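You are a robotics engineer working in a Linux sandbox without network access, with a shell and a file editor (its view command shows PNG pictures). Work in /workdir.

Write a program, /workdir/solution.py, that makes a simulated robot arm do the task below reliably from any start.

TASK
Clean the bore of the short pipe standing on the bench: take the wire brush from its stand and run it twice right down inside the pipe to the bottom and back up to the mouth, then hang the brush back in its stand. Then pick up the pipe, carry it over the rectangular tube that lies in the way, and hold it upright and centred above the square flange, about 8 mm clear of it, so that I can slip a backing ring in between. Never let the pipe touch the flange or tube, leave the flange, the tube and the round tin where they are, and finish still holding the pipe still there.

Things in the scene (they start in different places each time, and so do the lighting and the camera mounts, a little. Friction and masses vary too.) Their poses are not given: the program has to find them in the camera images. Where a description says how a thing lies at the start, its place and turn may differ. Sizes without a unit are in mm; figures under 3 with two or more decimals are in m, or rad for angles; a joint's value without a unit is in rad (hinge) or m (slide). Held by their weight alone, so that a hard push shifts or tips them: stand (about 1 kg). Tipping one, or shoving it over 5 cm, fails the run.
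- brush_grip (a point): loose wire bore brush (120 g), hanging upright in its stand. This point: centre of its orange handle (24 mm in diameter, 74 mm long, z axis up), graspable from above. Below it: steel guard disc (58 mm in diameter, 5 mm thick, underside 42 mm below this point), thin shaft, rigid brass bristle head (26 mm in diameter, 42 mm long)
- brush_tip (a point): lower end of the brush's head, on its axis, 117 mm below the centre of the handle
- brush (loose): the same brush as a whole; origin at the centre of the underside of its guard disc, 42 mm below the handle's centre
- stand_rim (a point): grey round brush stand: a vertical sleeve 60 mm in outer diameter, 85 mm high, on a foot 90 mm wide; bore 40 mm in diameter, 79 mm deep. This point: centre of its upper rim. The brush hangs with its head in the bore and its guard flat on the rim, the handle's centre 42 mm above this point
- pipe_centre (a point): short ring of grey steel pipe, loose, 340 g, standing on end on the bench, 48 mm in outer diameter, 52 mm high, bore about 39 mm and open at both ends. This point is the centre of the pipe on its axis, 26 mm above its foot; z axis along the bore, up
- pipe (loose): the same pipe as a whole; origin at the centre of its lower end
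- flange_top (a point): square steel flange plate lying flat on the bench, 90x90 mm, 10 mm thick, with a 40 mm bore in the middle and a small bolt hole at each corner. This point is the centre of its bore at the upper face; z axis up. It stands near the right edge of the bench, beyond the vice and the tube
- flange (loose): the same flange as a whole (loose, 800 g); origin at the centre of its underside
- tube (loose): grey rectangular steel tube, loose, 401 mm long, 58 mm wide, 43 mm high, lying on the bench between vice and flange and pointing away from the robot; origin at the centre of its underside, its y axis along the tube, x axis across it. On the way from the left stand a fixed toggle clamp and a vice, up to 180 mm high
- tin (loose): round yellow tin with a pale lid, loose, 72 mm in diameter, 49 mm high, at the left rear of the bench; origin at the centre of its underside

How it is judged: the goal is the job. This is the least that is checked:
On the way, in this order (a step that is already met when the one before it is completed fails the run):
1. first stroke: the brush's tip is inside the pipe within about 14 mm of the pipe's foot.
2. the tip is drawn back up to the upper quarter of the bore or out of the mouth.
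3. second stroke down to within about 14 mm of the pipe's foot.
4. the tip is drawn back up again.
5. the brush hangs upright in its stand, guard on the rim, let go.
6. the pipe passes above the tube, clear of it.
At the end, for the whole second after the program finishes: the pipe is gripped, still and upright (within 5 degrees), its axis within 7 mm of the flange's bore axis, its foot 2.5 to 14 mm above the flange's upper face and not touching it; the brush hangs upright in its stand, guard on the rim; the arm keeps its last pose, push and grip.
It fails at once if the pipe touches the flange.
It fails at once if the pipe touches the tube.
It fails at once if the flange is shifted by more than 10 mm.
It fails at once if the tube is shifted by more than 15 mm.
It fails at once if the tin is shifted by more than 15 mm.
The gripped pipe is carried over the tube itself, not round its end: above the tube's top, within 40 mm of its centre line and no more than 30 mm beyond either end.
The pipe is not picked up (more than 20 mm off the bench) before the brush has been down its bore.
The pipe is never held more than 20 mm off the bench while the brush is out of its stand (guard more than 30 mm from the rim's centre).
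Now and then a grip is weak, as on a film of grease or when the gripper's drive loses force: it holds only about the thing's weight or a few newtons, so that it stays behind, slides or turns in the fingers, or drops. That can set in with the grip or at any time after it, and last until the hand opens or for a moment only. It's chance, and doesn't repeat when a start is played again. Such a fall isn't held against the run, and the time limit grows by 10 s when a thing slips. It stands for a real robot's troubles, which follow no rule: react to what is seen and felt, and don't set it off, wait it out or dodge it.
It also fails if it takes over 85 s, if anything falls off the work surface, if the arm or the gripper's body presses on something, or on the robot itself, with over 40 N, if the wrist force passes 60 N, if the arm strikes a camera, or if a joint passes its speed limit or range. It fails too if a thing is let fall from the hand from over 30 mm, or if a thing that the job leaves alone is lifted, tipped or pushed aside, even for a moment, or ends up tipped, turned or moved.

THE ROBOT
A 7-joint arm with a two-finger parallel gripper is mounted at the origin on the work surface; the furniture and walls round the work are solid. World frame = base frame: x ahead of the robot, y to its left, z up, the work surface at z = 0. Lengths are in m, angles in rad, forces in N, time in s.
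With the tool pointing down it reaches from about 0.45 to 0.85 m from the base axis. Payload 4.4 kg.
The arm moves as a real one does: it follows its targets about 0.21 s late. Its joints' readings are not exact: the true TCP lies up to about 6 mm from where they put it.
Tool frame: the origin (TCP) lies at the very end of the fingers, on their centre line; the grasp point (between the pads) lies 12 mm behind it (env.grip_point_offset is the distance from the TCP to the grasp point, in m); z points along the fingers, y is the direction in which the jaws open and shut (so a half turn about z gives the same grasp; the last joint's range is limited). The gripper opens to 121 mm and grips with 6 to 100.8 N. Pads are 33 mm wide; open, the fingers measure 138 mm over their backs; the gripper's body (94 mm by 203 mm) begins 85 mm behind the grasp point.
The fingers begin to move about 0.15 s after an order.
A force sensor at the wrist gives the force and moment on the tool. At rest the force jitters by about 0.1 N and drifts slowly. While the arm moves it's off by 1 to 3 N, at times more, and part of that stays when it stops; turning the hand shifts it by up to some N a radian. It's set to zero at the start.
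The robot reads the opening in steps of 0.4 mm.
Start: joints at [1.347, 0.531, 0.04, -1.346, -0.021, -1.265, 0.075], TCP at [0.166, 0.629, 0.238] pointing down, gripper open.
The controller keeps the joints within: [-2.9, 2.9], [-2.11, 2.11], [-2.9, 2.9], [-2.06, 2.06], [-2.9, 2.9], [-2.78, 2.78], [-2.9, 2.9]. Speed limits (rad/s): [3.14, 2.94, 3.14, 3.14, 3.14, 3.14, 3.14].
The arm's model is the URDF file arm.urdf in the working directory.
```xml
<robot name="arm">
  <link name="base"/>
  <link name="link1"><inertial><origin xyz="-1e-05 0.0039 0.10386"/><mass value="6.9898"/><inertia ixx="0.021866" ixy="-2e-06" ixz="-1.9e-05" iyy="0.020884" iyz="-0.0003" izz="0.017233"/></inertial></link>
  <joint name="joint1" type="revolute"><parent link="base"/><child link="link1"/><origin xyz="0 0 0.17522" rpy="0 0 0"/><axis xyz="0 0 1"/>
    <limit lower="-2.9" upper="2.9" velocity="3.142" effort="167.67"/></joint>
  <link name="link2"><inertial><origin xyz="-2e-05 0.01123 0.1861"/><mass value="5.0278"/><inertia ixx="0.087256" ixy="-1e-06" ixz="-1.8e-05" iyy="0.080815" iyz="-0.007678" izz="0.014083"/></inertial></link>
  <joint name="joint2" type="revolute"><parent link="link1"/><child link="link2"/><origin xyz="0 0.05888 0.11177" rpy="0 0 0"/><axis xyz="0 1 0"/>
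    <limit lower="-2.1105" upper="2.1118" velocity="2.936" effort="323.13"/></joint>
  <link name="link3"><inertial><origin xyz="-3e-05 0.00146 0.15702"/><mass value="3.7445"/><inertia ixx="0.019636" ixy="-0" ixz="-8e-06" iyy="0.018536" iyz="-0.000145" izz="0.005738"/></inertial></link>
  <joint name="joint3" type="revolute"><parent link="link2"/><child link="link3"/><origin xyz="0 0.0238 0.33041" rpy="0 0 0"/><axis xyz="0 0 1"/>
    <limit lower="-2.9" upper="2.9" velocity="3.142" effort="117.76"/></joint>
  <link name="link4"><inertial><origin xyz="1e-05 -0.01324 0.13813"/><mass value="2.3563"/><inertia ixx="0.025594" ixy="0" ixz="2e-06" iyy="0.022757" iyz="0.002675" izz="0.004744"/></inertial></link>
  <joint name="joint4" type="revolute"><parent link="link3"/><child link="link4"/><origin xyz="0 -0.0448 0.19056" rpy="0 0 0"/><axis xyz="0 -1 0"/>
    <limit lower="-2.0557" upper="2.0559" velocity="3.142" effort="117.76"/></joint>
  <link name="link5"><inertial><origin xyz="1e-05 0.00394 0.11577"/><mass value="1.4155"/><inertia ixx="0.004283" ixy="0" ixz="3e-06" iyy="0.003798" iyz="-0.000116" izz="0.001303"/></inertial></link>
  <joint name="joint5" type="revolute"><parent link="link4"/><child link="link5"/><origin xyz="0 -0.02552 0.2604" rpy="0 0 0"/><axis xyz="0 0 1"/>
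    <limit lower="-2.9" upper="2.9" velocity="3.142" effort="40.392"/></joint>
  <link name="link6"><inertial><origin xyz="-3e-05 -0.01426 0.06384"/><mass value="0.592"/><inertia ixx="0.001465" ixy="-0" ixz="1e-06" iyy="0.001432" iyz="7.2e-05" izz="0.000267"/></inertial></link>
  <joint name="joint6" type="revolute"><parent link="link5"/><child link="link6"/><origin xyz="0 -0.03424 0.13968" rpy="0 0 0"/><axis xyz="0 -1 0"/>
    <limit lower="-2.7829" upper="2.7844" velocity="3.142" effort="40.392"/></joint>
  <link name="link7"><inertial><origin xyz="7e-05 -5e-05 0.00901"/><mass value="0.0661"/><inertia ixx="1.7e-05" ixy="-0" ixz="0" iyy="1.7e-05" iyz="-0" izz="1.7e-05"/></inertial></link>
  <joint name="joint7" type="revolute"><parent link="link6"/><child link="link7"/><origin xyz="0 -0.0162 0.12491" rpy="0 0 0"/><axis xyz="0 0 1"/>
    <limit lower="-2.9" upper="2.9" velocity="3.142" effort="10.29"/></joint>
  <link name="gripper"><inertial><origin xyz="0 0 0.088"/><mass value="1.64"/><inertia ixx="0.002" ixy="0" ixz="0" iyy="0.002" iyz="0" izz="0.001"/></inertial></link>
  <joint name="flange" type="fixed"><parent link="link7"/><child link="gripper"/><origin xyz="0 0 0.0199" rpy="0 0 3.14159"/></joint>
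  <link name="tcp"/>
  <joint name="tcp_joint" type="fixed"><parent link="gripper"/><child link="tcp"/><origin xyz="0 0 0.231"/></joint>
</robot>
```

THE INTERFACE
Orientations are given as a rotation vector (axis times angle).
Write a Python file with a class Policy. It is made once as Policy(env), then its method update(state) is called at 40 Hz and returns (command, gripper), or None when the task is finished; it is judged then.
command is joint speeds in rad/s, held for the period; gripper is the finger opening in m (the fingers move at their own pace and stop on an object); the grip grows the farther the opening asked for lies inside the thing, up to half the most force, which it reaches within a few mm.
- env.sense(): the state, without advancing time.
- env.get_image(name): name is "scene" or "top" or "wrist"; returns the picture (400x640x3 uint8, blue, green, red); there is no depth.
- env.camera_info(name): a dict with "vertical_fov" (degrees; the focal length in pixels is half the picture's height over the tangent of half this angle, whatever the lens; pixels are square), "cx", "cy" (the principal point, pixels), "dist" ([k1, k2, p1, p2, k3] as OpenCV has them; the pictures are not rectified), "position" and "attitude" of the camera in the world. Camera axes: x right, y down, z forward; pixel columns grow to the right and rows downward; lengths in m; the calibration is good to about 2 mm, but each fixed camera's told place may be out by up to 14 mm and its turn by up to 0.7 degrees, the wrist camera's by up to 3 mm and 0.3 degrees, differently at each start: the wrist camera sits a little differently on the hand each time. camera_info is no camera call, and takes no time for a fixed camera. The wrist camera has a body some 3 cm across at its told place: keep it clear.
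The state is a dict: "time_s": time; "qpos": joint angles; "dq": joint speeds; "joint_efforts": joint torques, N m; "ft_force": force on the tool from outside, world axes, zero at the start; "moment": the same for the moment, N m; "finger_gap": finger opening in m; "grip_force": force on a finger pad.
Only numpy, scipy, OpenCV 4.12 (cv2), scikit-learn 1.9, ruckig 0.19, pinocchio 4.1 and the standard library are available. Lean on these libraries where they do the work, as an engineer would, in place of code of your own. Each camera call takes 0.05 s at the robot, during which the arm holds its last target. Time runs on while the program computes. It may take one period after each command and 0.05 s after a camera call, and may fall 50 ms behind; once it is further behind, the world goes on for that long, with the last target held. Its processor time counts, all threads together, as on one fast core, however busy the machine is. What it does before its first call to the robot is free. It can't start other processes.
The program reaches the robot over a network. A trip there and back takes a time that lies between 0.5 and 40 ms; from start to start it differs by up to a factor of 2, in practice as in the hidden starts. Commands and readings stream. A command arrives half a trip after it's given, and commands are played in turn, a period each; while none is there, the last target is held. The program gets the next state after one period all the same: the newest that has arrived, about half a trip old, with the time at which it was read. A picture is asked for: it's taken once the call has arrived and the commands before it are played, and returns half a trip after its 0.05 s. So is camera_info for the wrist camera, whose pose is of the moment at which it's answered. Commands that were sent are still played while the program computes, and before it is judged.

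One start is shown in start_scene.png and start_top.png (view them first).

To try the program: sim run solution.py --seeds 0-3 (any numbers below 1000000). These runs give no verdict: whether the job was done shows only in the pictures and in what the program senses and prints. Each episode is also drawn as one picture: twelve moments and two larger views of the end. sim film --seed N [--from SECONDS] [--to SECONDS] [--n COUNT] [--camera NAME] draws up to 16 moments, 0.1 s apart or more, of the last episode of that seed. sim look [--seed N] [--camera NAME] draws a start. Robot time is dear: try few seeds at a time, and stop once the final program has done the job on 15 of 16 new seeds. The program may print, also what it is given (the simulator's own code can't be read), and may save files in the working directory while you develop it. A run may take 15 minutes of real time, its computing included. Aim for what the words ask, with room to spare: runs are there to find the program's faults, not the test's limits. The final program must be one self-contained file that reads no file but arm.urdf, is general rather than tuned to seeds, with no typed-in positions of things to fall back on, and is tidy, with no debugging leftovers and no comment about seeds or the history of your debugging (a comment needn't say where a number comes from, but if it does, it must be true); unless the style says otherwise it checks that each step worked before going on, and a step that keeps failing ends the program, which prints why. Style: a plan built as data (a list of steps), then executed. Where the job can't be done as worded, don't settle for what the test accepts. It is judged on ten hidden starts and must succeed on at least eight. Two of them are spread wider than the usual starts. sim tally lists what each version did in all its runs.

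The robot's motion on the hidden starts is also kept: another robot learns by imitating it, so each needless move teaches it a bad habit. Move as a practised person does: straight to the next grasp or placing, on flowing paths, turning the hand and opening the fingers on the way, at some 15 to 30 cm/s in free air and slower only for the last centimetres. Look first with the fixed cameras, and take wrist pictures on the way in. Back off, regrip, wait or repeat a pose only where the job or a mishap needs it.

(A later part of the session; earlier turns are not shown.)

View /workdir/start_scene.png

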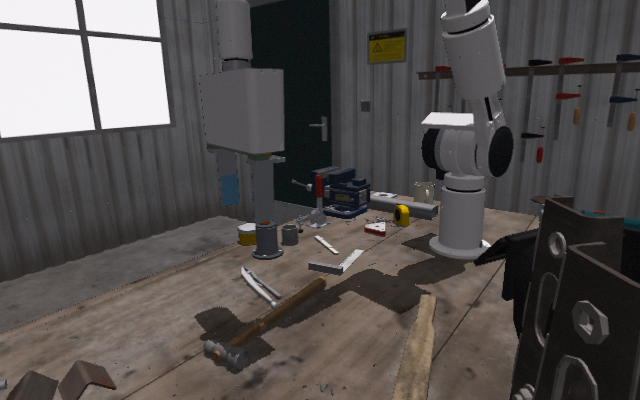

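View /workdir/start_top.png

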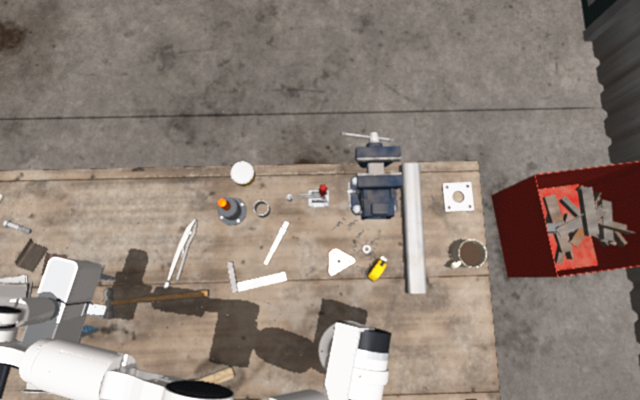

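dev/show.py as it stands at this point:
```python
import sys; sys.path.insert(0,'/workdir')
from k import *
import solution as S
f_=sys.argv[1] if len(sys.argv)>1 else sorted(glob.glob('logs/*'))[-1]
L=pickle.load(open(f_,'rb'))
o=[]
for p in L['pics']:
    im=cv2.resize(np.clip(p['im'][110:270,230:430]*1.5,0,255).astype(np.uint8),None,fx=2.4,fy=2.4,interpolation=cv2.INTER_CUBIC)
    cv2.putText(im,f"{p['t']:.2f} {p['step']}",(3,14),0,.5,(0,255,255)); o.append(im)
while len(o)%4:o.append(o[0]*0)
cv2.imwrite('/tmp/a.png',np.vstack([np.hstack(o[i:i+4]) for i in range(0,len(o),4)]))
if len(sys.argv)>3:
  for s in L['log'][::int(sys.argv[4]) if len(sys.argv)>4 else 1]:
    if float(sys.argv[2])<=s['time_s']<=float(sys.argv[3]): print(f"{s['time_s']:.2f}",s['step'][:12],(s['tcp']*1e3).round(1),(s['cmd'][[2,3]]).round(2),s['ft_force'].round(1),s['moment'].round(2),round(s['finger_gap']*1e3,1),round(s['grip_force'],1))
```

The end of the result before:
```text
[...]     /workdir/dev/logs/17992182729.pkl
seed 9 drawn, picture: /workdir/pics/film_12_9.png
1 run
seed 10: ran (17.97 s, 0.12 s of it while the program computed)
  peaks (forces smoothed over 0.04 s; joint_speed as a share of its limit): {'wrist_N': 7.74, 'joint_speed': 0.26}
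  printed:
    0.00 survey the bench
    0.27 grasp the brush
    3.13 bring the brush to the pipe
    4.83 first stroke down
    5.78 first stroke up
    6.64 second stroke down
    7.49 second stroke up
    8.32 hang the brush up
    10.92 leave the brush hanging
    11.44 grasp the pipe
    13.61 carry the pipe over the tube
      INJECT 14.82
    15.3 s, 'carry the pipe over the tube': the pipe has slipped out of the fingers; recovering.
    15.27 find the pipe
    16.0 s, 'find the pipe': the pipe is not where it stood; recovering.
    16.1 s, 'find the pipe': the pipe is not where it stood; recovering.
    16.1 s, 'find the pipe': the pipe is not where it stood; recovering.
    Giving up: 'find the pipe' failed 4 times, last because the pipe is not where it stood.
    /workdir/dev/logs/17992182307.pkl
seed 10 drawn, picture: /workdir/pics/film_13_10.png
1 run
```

```bash
cd /workdir/dev; python3 show.py logs/17992182716.pkl 6.2 7.9 2; python3 show.py logs/17992182716.pkl 17.8 19.6 2;  cp /tmp/a.png /tmp/a7.png; python3 show.py logs/17992182651.pkl 18.3 18.8 1; python3 show.py logs/17992182729.pkl; cp /tmp/a.png /tmp/a9.png
```

View /tmp/a7.png

View /workdir/pics/film_12_9.png

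View /workdir/pics/film_13_10.png

```text
Traceback (most recent call last):
  File "/workdir/dev/show.py", line 14, in <module>
    if float(sys.argv[2])<=s['time_s']<=float(sys.argv[3]): print(f"{s['time_s']:.2f}",s['step'][:12],(s['tcp']*1e3).round(1),(s['cmd'][[2,3]]).round(2),s['ft_force'].round(1),s['moment'].round(2),round(s['finger_gap']*1e3,1),round(s['grip_force'],1))
                                                                                                                               ~~~~~~~~^^^^^^^
IndexError: index 3 is out of bounds for axis 0 with size 3
Traceback (most recent call last):
  File "/workdir/dev/show.py", line 14, in <module>
    if float(sys.argv[2])<=s['time_s']<=float(sys.argv[3]): print(f"{s['time_s']:.2f}",s['step'][:12],(s['tcp']*1e3).round(1),(s['cmd'][[2,3]]).round(2),s['ft_force'].round(1),s['moment'].round(2),round(s['finger_gap']*1e3,1),round(s['grip_force'],1))
                                                                                                                               ~~~~~~~~^^^^^^^
IndexError: index 3 is out of bounds for axis 0 with size 3
Traceback (most recent call last):
  File "/workdir/dev/show.py", line 14, in <module>
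    if float(sys.argv[2])<=s['time_s']<=float(sys.argv[3]): print(f"{s['time_s']:.2f}",s['step'][:12],(s['tcp']*1e3).round(1),(s['cmd'][[2,3]]).round(2),s['ft_force'].round(1),s['moment'].round(2),round(s['finger_gap']*1e3,1),round(s['grip_force'],1))
                                                                                                                               ~~~~~~~~^^^^^^^
IndexError: index 3 is out of bounds for axis 0 with size 3
```

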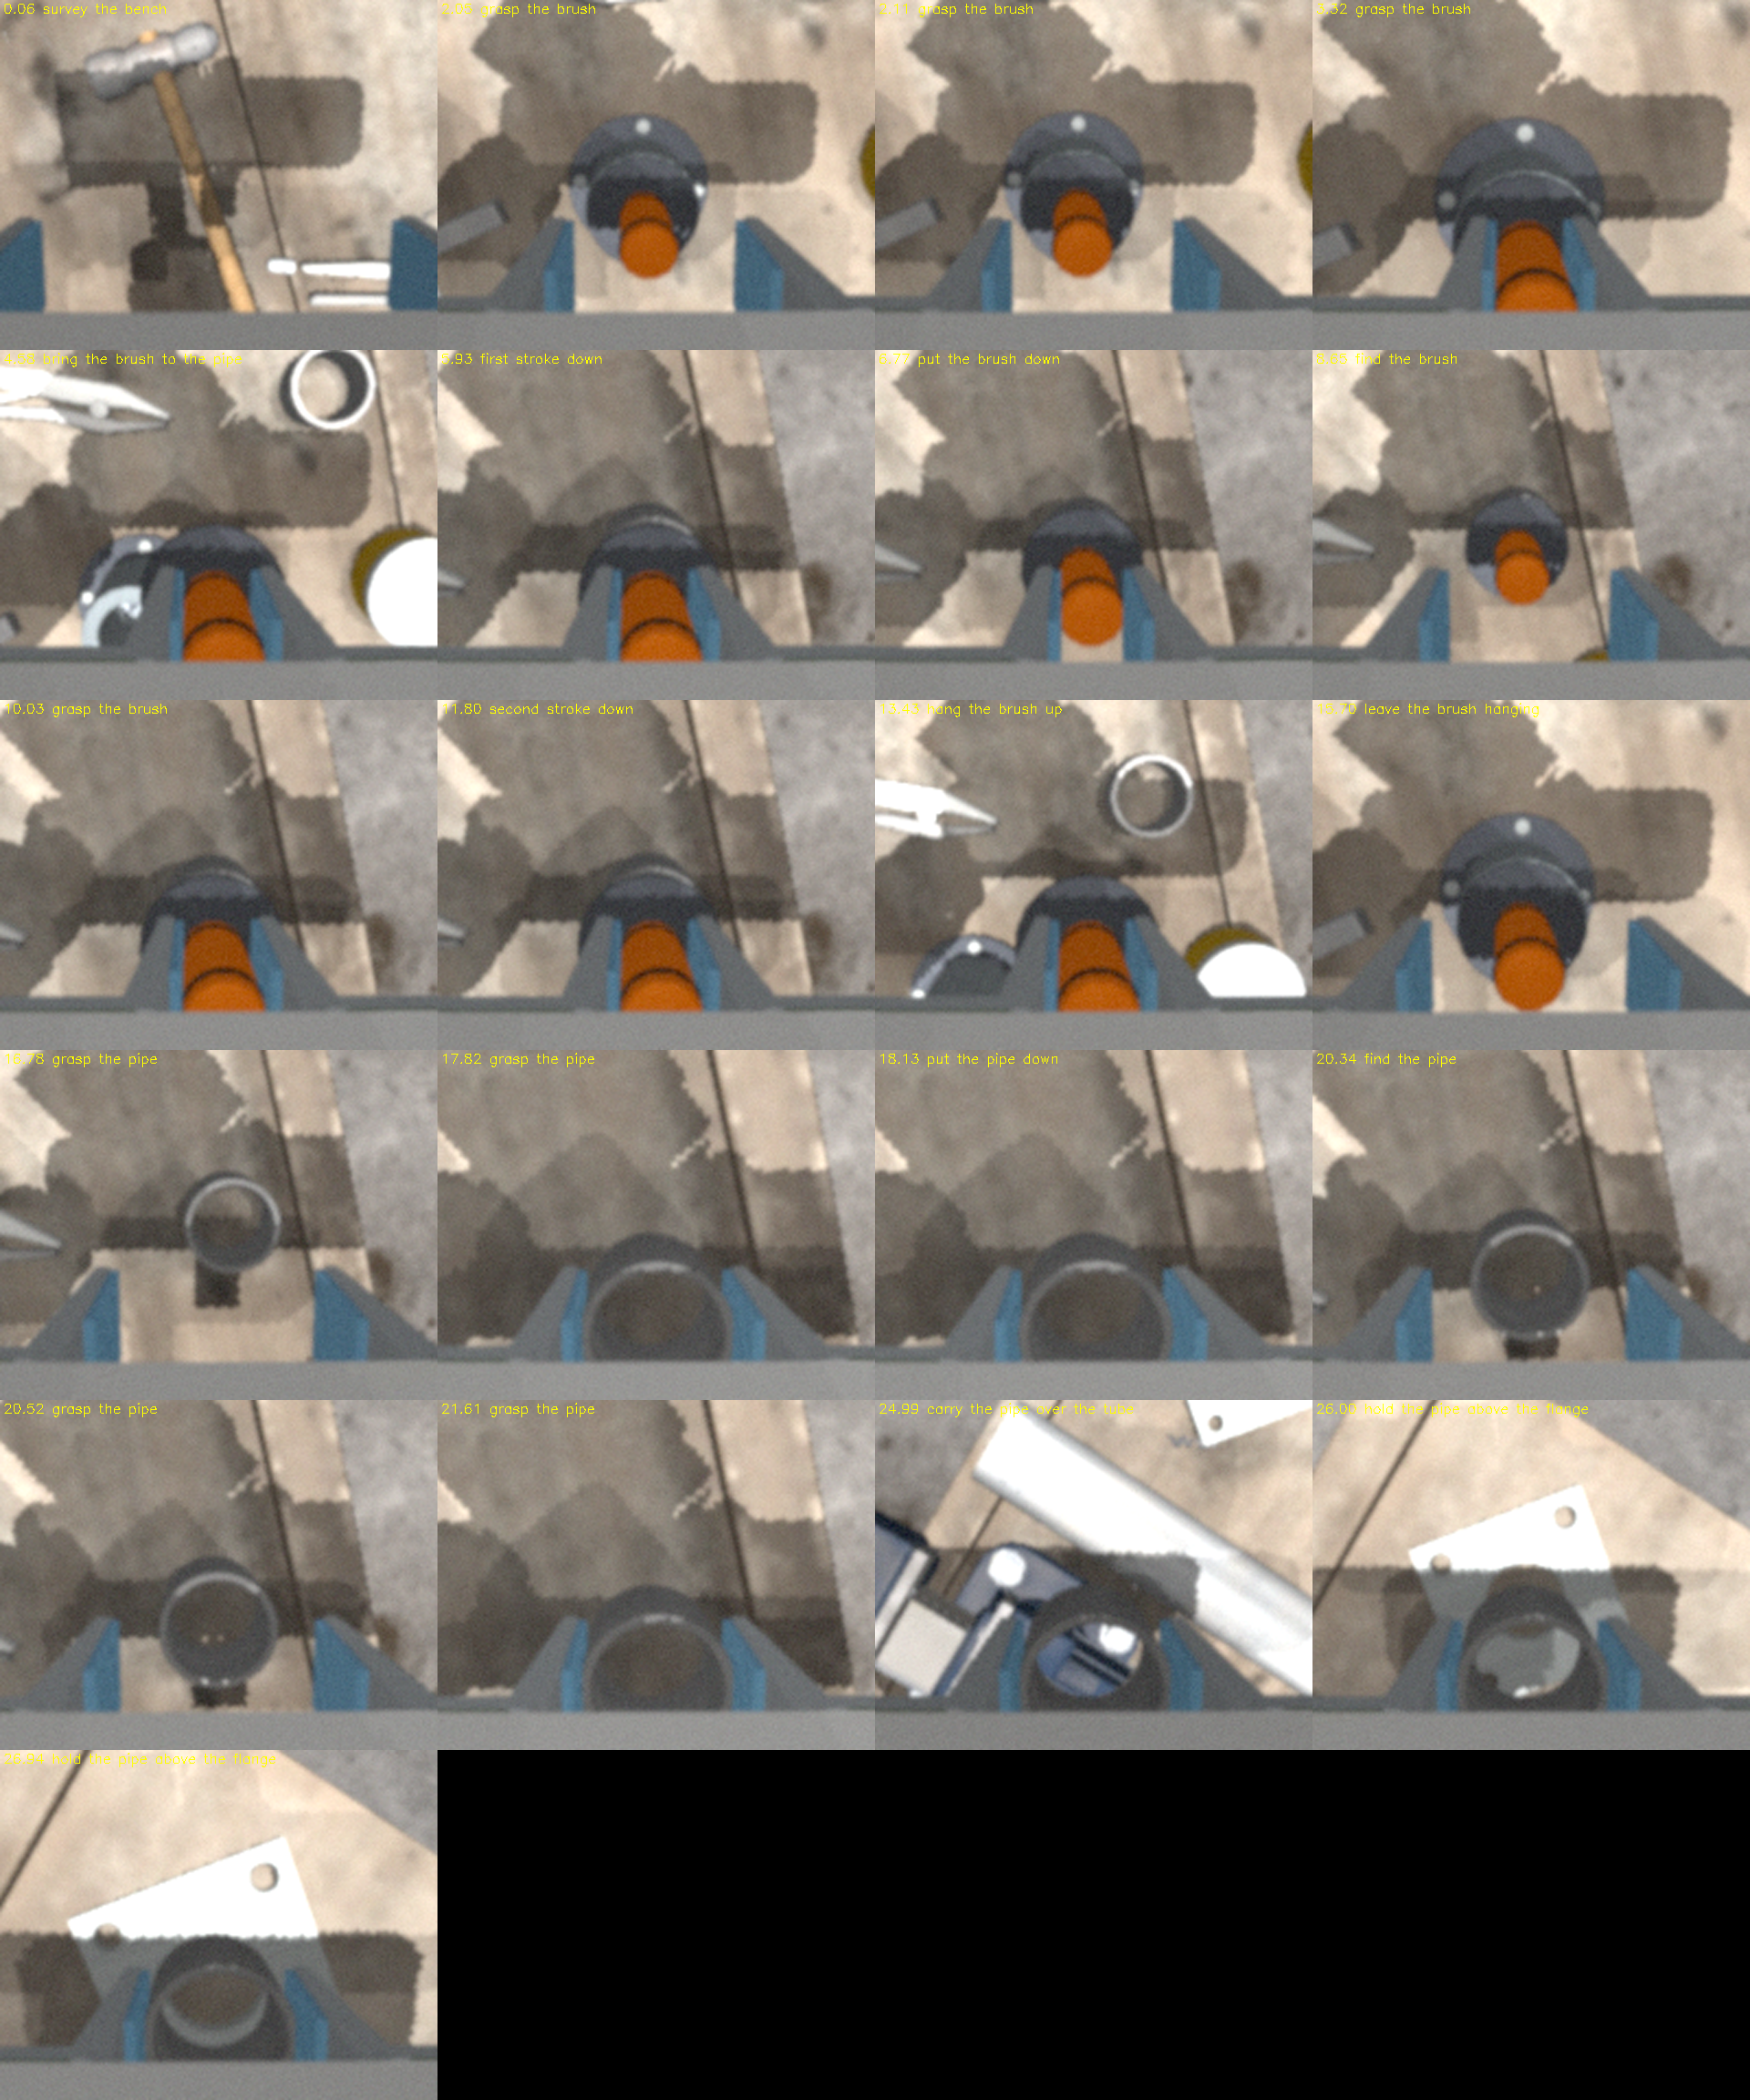

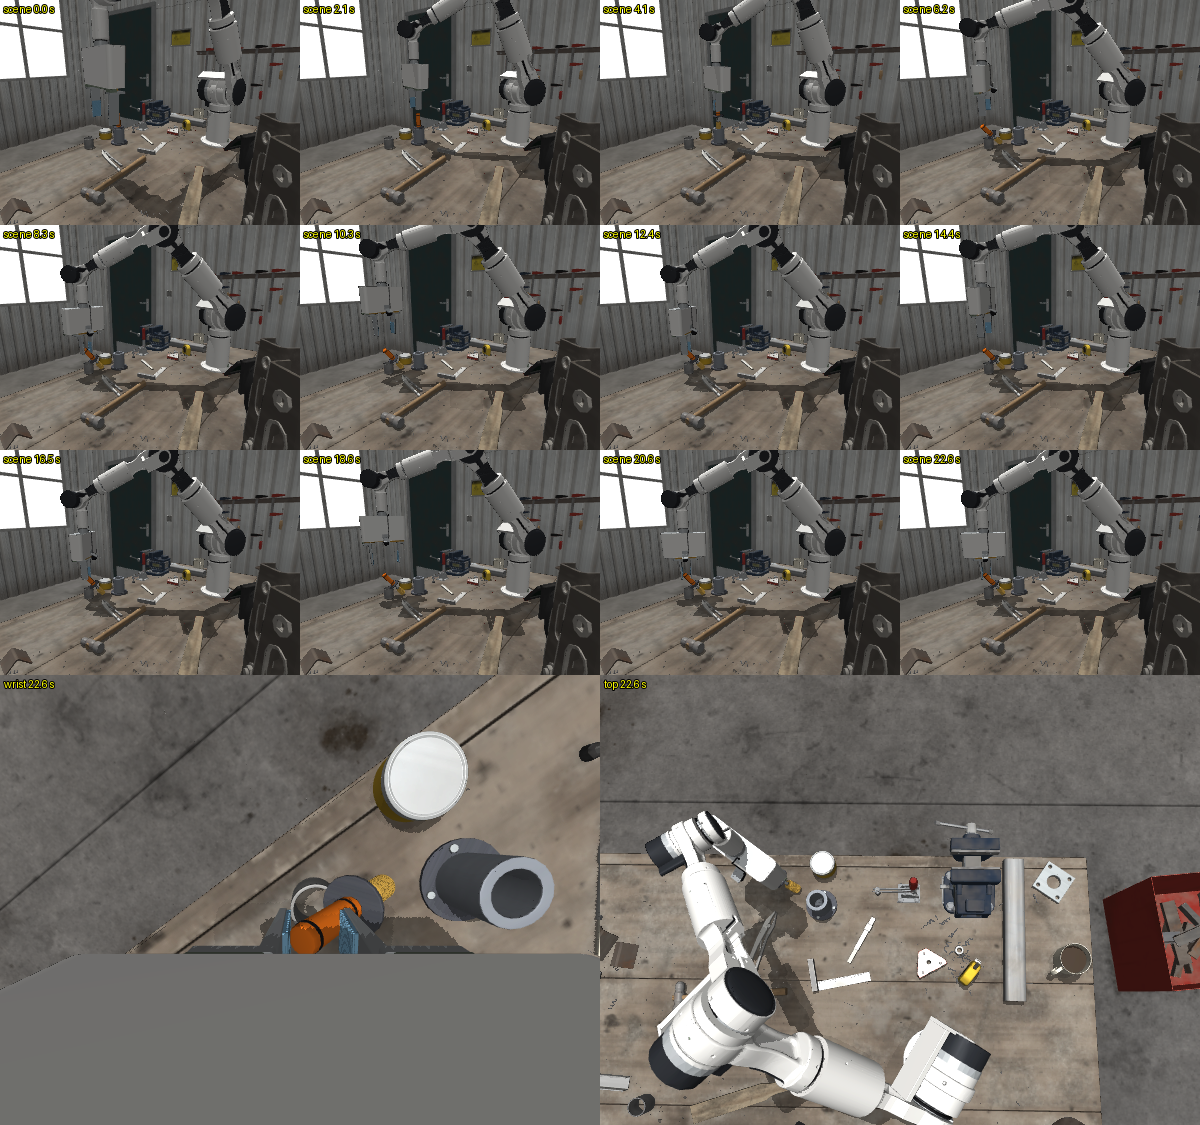

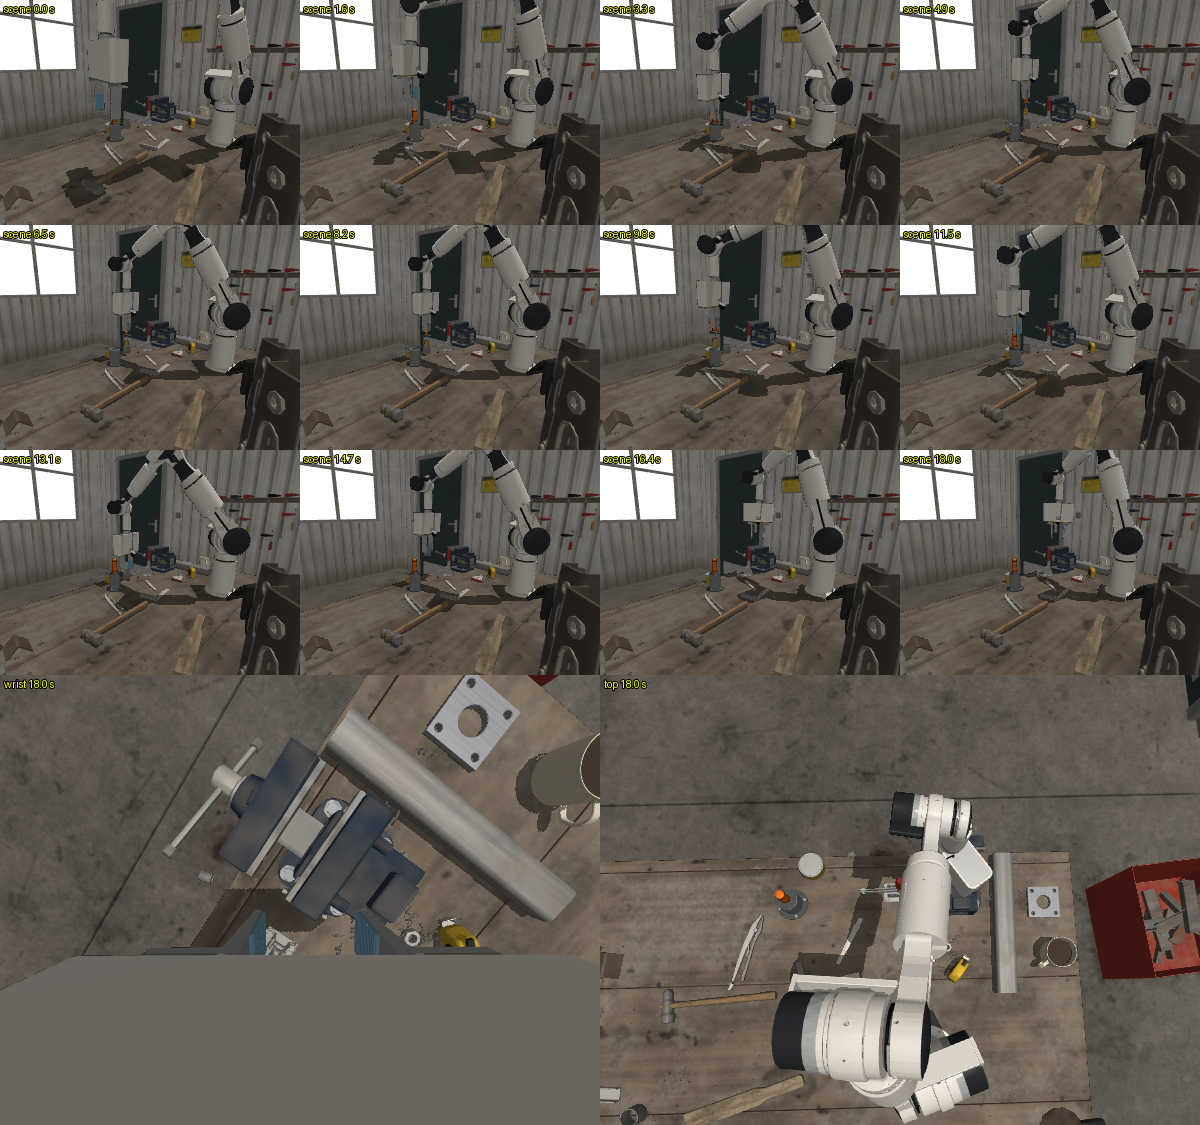

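```bash
cd /workdir/dev; sed -i "s/(s\['cmd'\]\[\[2,3\]\]).round(2)/(s['cmd'][2]*1e3).round(1)/" show.py; python3 show.py logs/17992182716.pkl 6.2 7.9 2; python3 show.py logs/17992182716.pkl 17.8 19.6 2; python3 show.py logs/17992182651.pkl 18.3 18.8 2; python3 show.py logs/17992182651.pkl 19.7 22 3
```

```text
6.23 first stroke [495.7 456.1 106.5] 124.4 [-0.8  0.3 -2. ] [0.   0.04 0.01] 23.6 19.5
6.28 first stroke [495.4 455.9 109.2] 129.4 [-0.9 -0.5 -1.6] [-0.01  0.03  0.  ] 23.6 19.5
6.33 first stroke [495.5 456.  113. ] 134.4 [-0.3 -0.  -1.5] [-0.    0.01 -0.01] 23.6 19.5
6.38 first stroke [495.7 456.3 117.6] 139.4 [ 0.  -0.  -1.4] [0.01 0.01 0.01] 23.6 19.5
6.43 first stroke [495.8 456.7 122.5] 144.4 [ 0.5  0.3 -0.8] [ 0.02  0.01 -0.  ] 23.6 19.5
6.48 put the brus [495.8 456.9 127.6] 149.0 [-0.5  0.4  0.7] [ 0.    0.02 -0.01] 25.8 0.0
6.53 put the brus [495.9 457.2 132.7] 153.0 [-0.4  0.   0.3] [0. 0. 0.] 27.2 0.0
6.58 put the brus [495.8 457.4 137.7] 156.1 [-0.2  0.2  0.3] [ 0.02  0.03 -0.  ] 27.6 0.0
6.63 put the brus [495.8 457.5 142.4] 157.6 [ 0.8 -0.1  1.3] [0.01 0.   0.  ] 27.9 0.0
6.68 put the brus [495.8 457.4 146.8] 157.9 [0.5 0.3 0.2] [ 0.01 -0.04 -0.  ] 25.4 0.1
6.79 put the brus [495.9 457.1 153.6] 157.6 [-0.3 -0.5 -0.4] [-0.01  0.01  0.  ] 21.5 50.4
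6.84 put the brus [496.  457.  155.4] 156.6 [ 0.2 -0.2 -0.8] [ 0.01  0.01 -0.  ] 21.5 50.4
6.89 put the brus [496.  456.8 156.4] 155.3 [ 0.2  0.  -1. ] [ 0.    0.01 -0.01] 21.5 50.4
6.94 put the brus [496.  456.6 156.8] 154.6 [-0.1 -0.4 -0.6] [-0.    0.02  0.01] 21.5 50.4
6.99 put the brus [496.1 456.5 156.8] 154.3 [-0.1 -0.3 -1.2] [0.   0.01 0.  ] 21.5 50.4
7.04 put the brus [496.1 456.4 156.8] 153.6 [-0.2 -0.  -1.3] [-0.    0.02  0.  ] 21.5 50.4
7.09 put the brus [496.1 456.4 156.7] 152.8 [-0.1 -0.  -1.3] [0.01 0.02 0.  ] 21.5 50.4
7.14 put the brus [496.2 456.4 156.4] 152.1 [-0.1 -0.1 -0.8] [ 0.02  0.02 -0.01] 21.5 50.4
7.19 put the brus [496.4 456.3 155.8] 151.3 [ 0.   0.1 -0.7] [ 0.02  0.   -0.  ] 21.5 50.4
7.24 put the brus [496.4 456.2 155. ] 150.6 [ 0.   0.  -0.7] [0. 0. 0.] 21.5 50.4
7.29 put the brus [496.4 456.2 154.1] 149.8 [ 0.2  0.2 -0.9] [ 0.02  0.02 -0.  ] 21.5 50.4
7.34 put the brus [496.3 456.1 153.2] 149.1 [ 0.1  0.2 -1. ] [ 0.01  0.01 -0.01] 21.5 50.4
7.39 put the brus [496.3 456.1 152.4] 148.3 [-0.1  0.2 -1.2] [0.02 0.02 0.  ] 21.5 50.4
7.44 put the brus [496.3 456.1 151.6] 147.8 [ 0.   0.3 -1.2] [0.01 0.01 0.  ] 21.5 50.4
7.49 put the brus [496.3 456.1 150.8] 147.7 [ 0.2  0.2 -1.1] [0.01 0.01 0.  ] 21.5 50.4
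7.54 put the brus [496.3 456.  150. ] 147.7 [-0.2 -0.  -0.9] [-0.    0.01  0.  ] 21.5 50.4
7.59 put the brus [496.3 456.  149.4] 147.7 [-0.   0.1 -0.9] [0.02 0.01 0.  ] 21.5 50.4
7.64 put the brus [496.3 456.  148.9] 147.7 [ 0.4  0.3 -1.2] [ 0.01  0.01 -0.  ] 21.5 50.4
7.69 put the brus [496.3 456.  148.6] 147.7 [ 0.1  0.5 -1.2] [ 0.01  0.02 -0.  ] 21.5 50.4
7.74 put the brus [496.3 456.  148.5] 147.7 [ 0.1  0.1 -1.1] [ 0.01  0.   -0.  ] 22.2 12.3
7.79 find the bru [496.4 456.  148.4] 147.7 [0.2 0.2 0.4] [0.03 0.01 0.  ] 26.8 0.0
7.84 find the bru [496.4 456.1 148.4] 148.2 [-0.   0.   0.1] [ 0.02  0.   -0.  ] 34.0 0.0
7.89 find the bru [496.4 456.1 148.4] 150.0 [0.1 0.2 0.4] [0.01 0.01 0.  ] 41.9 0.0
17.88 carry the pi [497.2 456.5  22.7] 21.3 [-1.2 -0.3  5.7] [-0.07  0.3  -0.01] 46.9 50.3
17.93 carry the pi [497.2 456.5  22.7] 23.1 [-1.2 -0.   5.8] [-0.06  0.31 -0.  ] 46.9 50.3
17.98 carry the pi [497.2 456.5  22.7] 27.1 [-1.1  0.1  5.9] [-0.05  0.3   0.  ] 46.9 50.3
18.02 carry the pi [497.2 456.5  22.7] 33.3 [-1.1 -0.3  5.8] [-0.06  0.3  -0.  ] 46.9 50.3
18.07 put the pipe [496.3 455.7  24.5] 41.7 [ 0.1  0.3 -0.9] [0.02 0.   0.01] 49.0 0.0
18.18 put the pipe [495.9 455.2  27.4] 51.8 [-0.2 -0.4 -0.8] [-0.02  0.04  0.  ] 50.8 0.0
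18.23 put the pipe [496.1 455.4  31.1] 62.7 [ 1.   0.7 -6.3] [0.13 0.05 0.  ] 47.6 20.8
18.28 put the pipe [495.9 455.5  35.6] 73.5 [-0.1 -0.  -5.1] [ 0.01  0.   -0.  ] 46.9 50.4
18.33 put the pipe [495.6 455.6  41.7] 83.2 [-1.3 -0.2 -5.5] [-0.02  0.05 -0.  ] 46.9 50.4
18.38 put the pipe [495.7 455.9  49.6] 91.2 [-0.1  0.6 -4.9] [-0.02  0.04  0.  ] 46.9 50.4
18.43 put the pipe [496.  456.5  58.9] 96.9 [-0.6  0.1 -2.9] [-0.    0.03  0.  ] 46.9 50.4
18.48 put the pipe [496.4 457.1  68.6] 100.3 [-0.4  0.2 -2.8] [0.   0.03 0.01] 46.9 50.4
18.53 put the pipe [496.8 457.6  77.8] 101.5 [ 0.5  0.8 -1.5] [0.01 0.01 0.  ] 46.9 50.4
18.58 put the pipe [497.1 457.9  85.7] 100.4 [-0.2  0.1 -2.2] [-0.    0.02  0.  ] 46.9 50.4
18.63 put the pipe [497.2 458.1  91.8] 97.1 [ 0.4  0.1 -2.1] [0.01 0.02 0.  ] 46.9 50.4
18.68 put the pipe [497.3 458.   95.8] 91.6 [-0.2  0.3 -2. ] [-0.01  0.02  0.  ] 46.9 50.4
18.73 put the pipe [497.2 457.9  97.6] 83.7 [-0.1  0.1 -1.7] [-0.01  0.02  0.01] 46.9 50.4
18.78 put the pipe [497.1 457.8  97.5] 74.1 [-0.   0.3 -2.7] [0.03 0.01 0.01] 46.9 50.4
18.83 put the pipe [497.2 457.6  95.7] 63.3 [ 0.8 -0.1 -0.6] [-0.05  0.03  0.  ] 46.9 50.4
18.88 put the pipe [497.5 457.7  91.4] 52.5 [ 0.1  0.6 -0.7] [ 0.01  0.01 -0.  ] 46.9 50.4
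18.93 put the pipe [497.5 457.7  84.8] 42.4 [-0.3  0.7 -0.7] [ 0.01  0.01 -0.  ] 46.9 50.4
18.98 put the pipe [497.3 457.5  76.5] 34.0 [ 0.2  0.3 -2.6] [-0.    0.01 -0.  ] 46.9 50.4
19.03 put the pipe [497.1 457.2  66.9] 27.8 [ 0.7  0.3 -3.7] [-0.    0.01 -0.  ] 46.9 50.4
19.08 put the pipe [496.8 456.8  57.1] 23.8 [ 0.6 -0.2 -4. ] [0.   0.03 0.01] 46.9 50.4
19.13 put the pipe [496.5 456.4  47.8] 22.1 [ 2.1 -0.4 -5.1] [-0.    0.02 -0.  ] 46.9 50.4
19.18 put the pipe [496.3 456.   39.7] 22.0 [ 0.9 -0.5 -5.7] [-0.    0.02  0.  ] 46.9 50.4
19.23 put the pipe [496.2 455.8  33.2] 22.7 [-0.3 -0.1 -4.6] [0.   0.03 0.01] 46.9 50.4
19.28 put the pipe [496.4 455.7  29.9] 31.9 [-12.2  -1.7  57.2] [-0.01  3.49  0.04] 46.9 50.4
19.33 put the pipe [497.3 456.   30.1] 31.9 [-6.6 -2.2 32.4] [-0.26  2.14  0.06] 46.9 50.4
19.38 put the pipe [498.4 456.3  30.2] 31.9 [-4.5 -1.6 24.4] [-0.21  1.56  0.06] 46.9 50.4
19.43 put the pipe [498.4 456.3  30.3] 31.9 [-2.5  0.4  9.2] [0.18 0.81 0.01] 46.9 50.4
19.48 put the pipe [498.4 456.   30.4] 31.9 [-0.1 -0.2 -0.7] [-0.   -0.02 -0.  ] 49.8 0.0
19.53 find the pip [498.  455.7  30.5] 32.1 [-0.3  0.2 -0.6] [-0.01  0.02 -0.  ] 56.2 0.0
19.58 find the pip [497.8 455.6  30.7] 33.1 [-0.2 -0.2 -0.2] [-0.    0.03  0.01] 63.0 0.0
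18.31 carry the pi [503.4  58.  229.9] 227.6 [ 0.4  0.1 -2.2] [-0.02  0.01 -0.02] 46.9 50.3
18.36 carry the pi [502.6  44.  229.8] 227.6 [-0.6  2.6 -2. ] [-0.01  0.02 -0.01] 46.9 50.4
18.41 carry the pi [501.7  30.1 229.8] 227.6 [ 1.1  1.3 -2.2] [-0.01  0.01 -0.02] 46.9 50.4
18.46 carry the pi [500.9  16.1 229.8] 227.6 [-0.7  0.5 -3. ] [-0.01  0.01 -0.02] 47.3 14.9
18.51 carry the pi [500.1   2.2 229.8] 227.6 [-1.   1.7 -0.5] [ 0.01  0.02 -0.02] 48.0 0.5
18.56 carry the pi [499.2 -11.8 229.8] 227.6 [ 0.6  1.6 -1.3] [ 0.01  0.04 -0.02] 46.9 50.4
18.61 carry the pi [498.3 -25.7 229.8] 227.6 [ 1.1  2.3 -2.3] [ 0.    0.02 -0.03] 46.9 50.4
18.66 carry the pi [497.4 -39.7 229.8] 227.6 [ 2.2  1.9 -3.7] [ 0.   -0.03 -0.02] 46.9 50.4
18.71 carry the pi [496.2 -53.8 229.8] 227.6 [-0.2  1.4 -3.2] [ 0.01  0.05 -0.01] 46.9 50.4
18.76 carry the pi [495.2 -68.  229.8] 227.6 [ 1.1  0.8 -3.5] [ 0.02  0.04 -0.02] 46.9 50.4
19.77 hold the pip [ 478.8 -322.2  172.8] 120.2 [-0.2  0.2 -2.4] [-0.15  0.02 -0.  ] 46.9 50.4
19.84 hold the pip [ 477.7 -333.   156.9] 103.7 [-0.3  0.8 -2. ] [-0.17 -0.   -0.01] 46.9 50.4
19.92 hold the pip [ 476.4 -339.5  140.6] 87.2 [ 0.5  1.  -2.4] [-0.13  0.03 -0.01] 46.9 50.4
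19.99 hold the pip [ 475.5 -342.9  124.2] 71.2 [-0.   1.9 -3.3] [-0.06  0.03  0.  ] 46.9 50.4
20.07 hold the pip [ 475.3 -345.    95.4] 58.2 [ 0.2  2.6 -1.6] [-0.03  0.02 -0.01] 46.9 50.4
20.20 hold the pip [ 474.7 -345.2   81.3] 50.2 [-0.   1.2 -4.4] [ 0.01  0.03 -0.01] 46.9 50.4
20.27 hold the pip [ 474.6 -345.3   70.5] 47.0 [-0.2  1.2 -2.8] [ 0.01  0.02 -0.  ] 46.9 50.4
20.35 hold the pip [ 474.9 -345.4   61.8] 46.7 [ 0.7  1.1 -3.8] [ 0.01 -0.01 -0.01] 46.9 50.4
20.43 hold the pip [ 474.9 -345.3   55.2] 46.4 [-0.1  2.1 -3.9] [ 0.01 -0.   -0.01] 46.9 50.4
20.50 hold the pip [ 474.9 -345.2   51.4] 43.7 [-0.4  2.1 -3.3] [ 0.02  0.01 -0.  ] 46.9 50.4
20.57 hold the pip [ 475.1 -345.3   49.3] 40.5 [ 0.7  2.1 -3.1] [ 0.02  0.   -0.01] 46.9 50.4
20.65 hold the pip [ 475.4 -345.5   47.3] 39.4 [ 0.4  2.1 -2.6] [ 0.   -0.01 -0.01] 46.9 50.4
20.73 hold the pip [ 475.4 -345.5   44.8] 39.4 [ 0.5  1.7 -3. ] [ 0.01 -0.01 -0.01] 46.9 50.4
20.80 hold the pip [ 475.  -345.4   42.5] 39.4 [ 0.1  1.8 -3.3] [ 0.01  0.01 -0.  ] 46.9 50.4
20.88 hold the pip [ 474.8 -345.3   41.1] 39.4 [ 0.3  1.9 -3. ] [ 0.01  0.01 -0.  ] 46.9 50.4
20.95 hold the pip [ 474.8 -345.4   40.4] 39.4 [ 0.3  1.9 -3. ] [ 0.01  0.   -0.01] 46.9 50.4
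```

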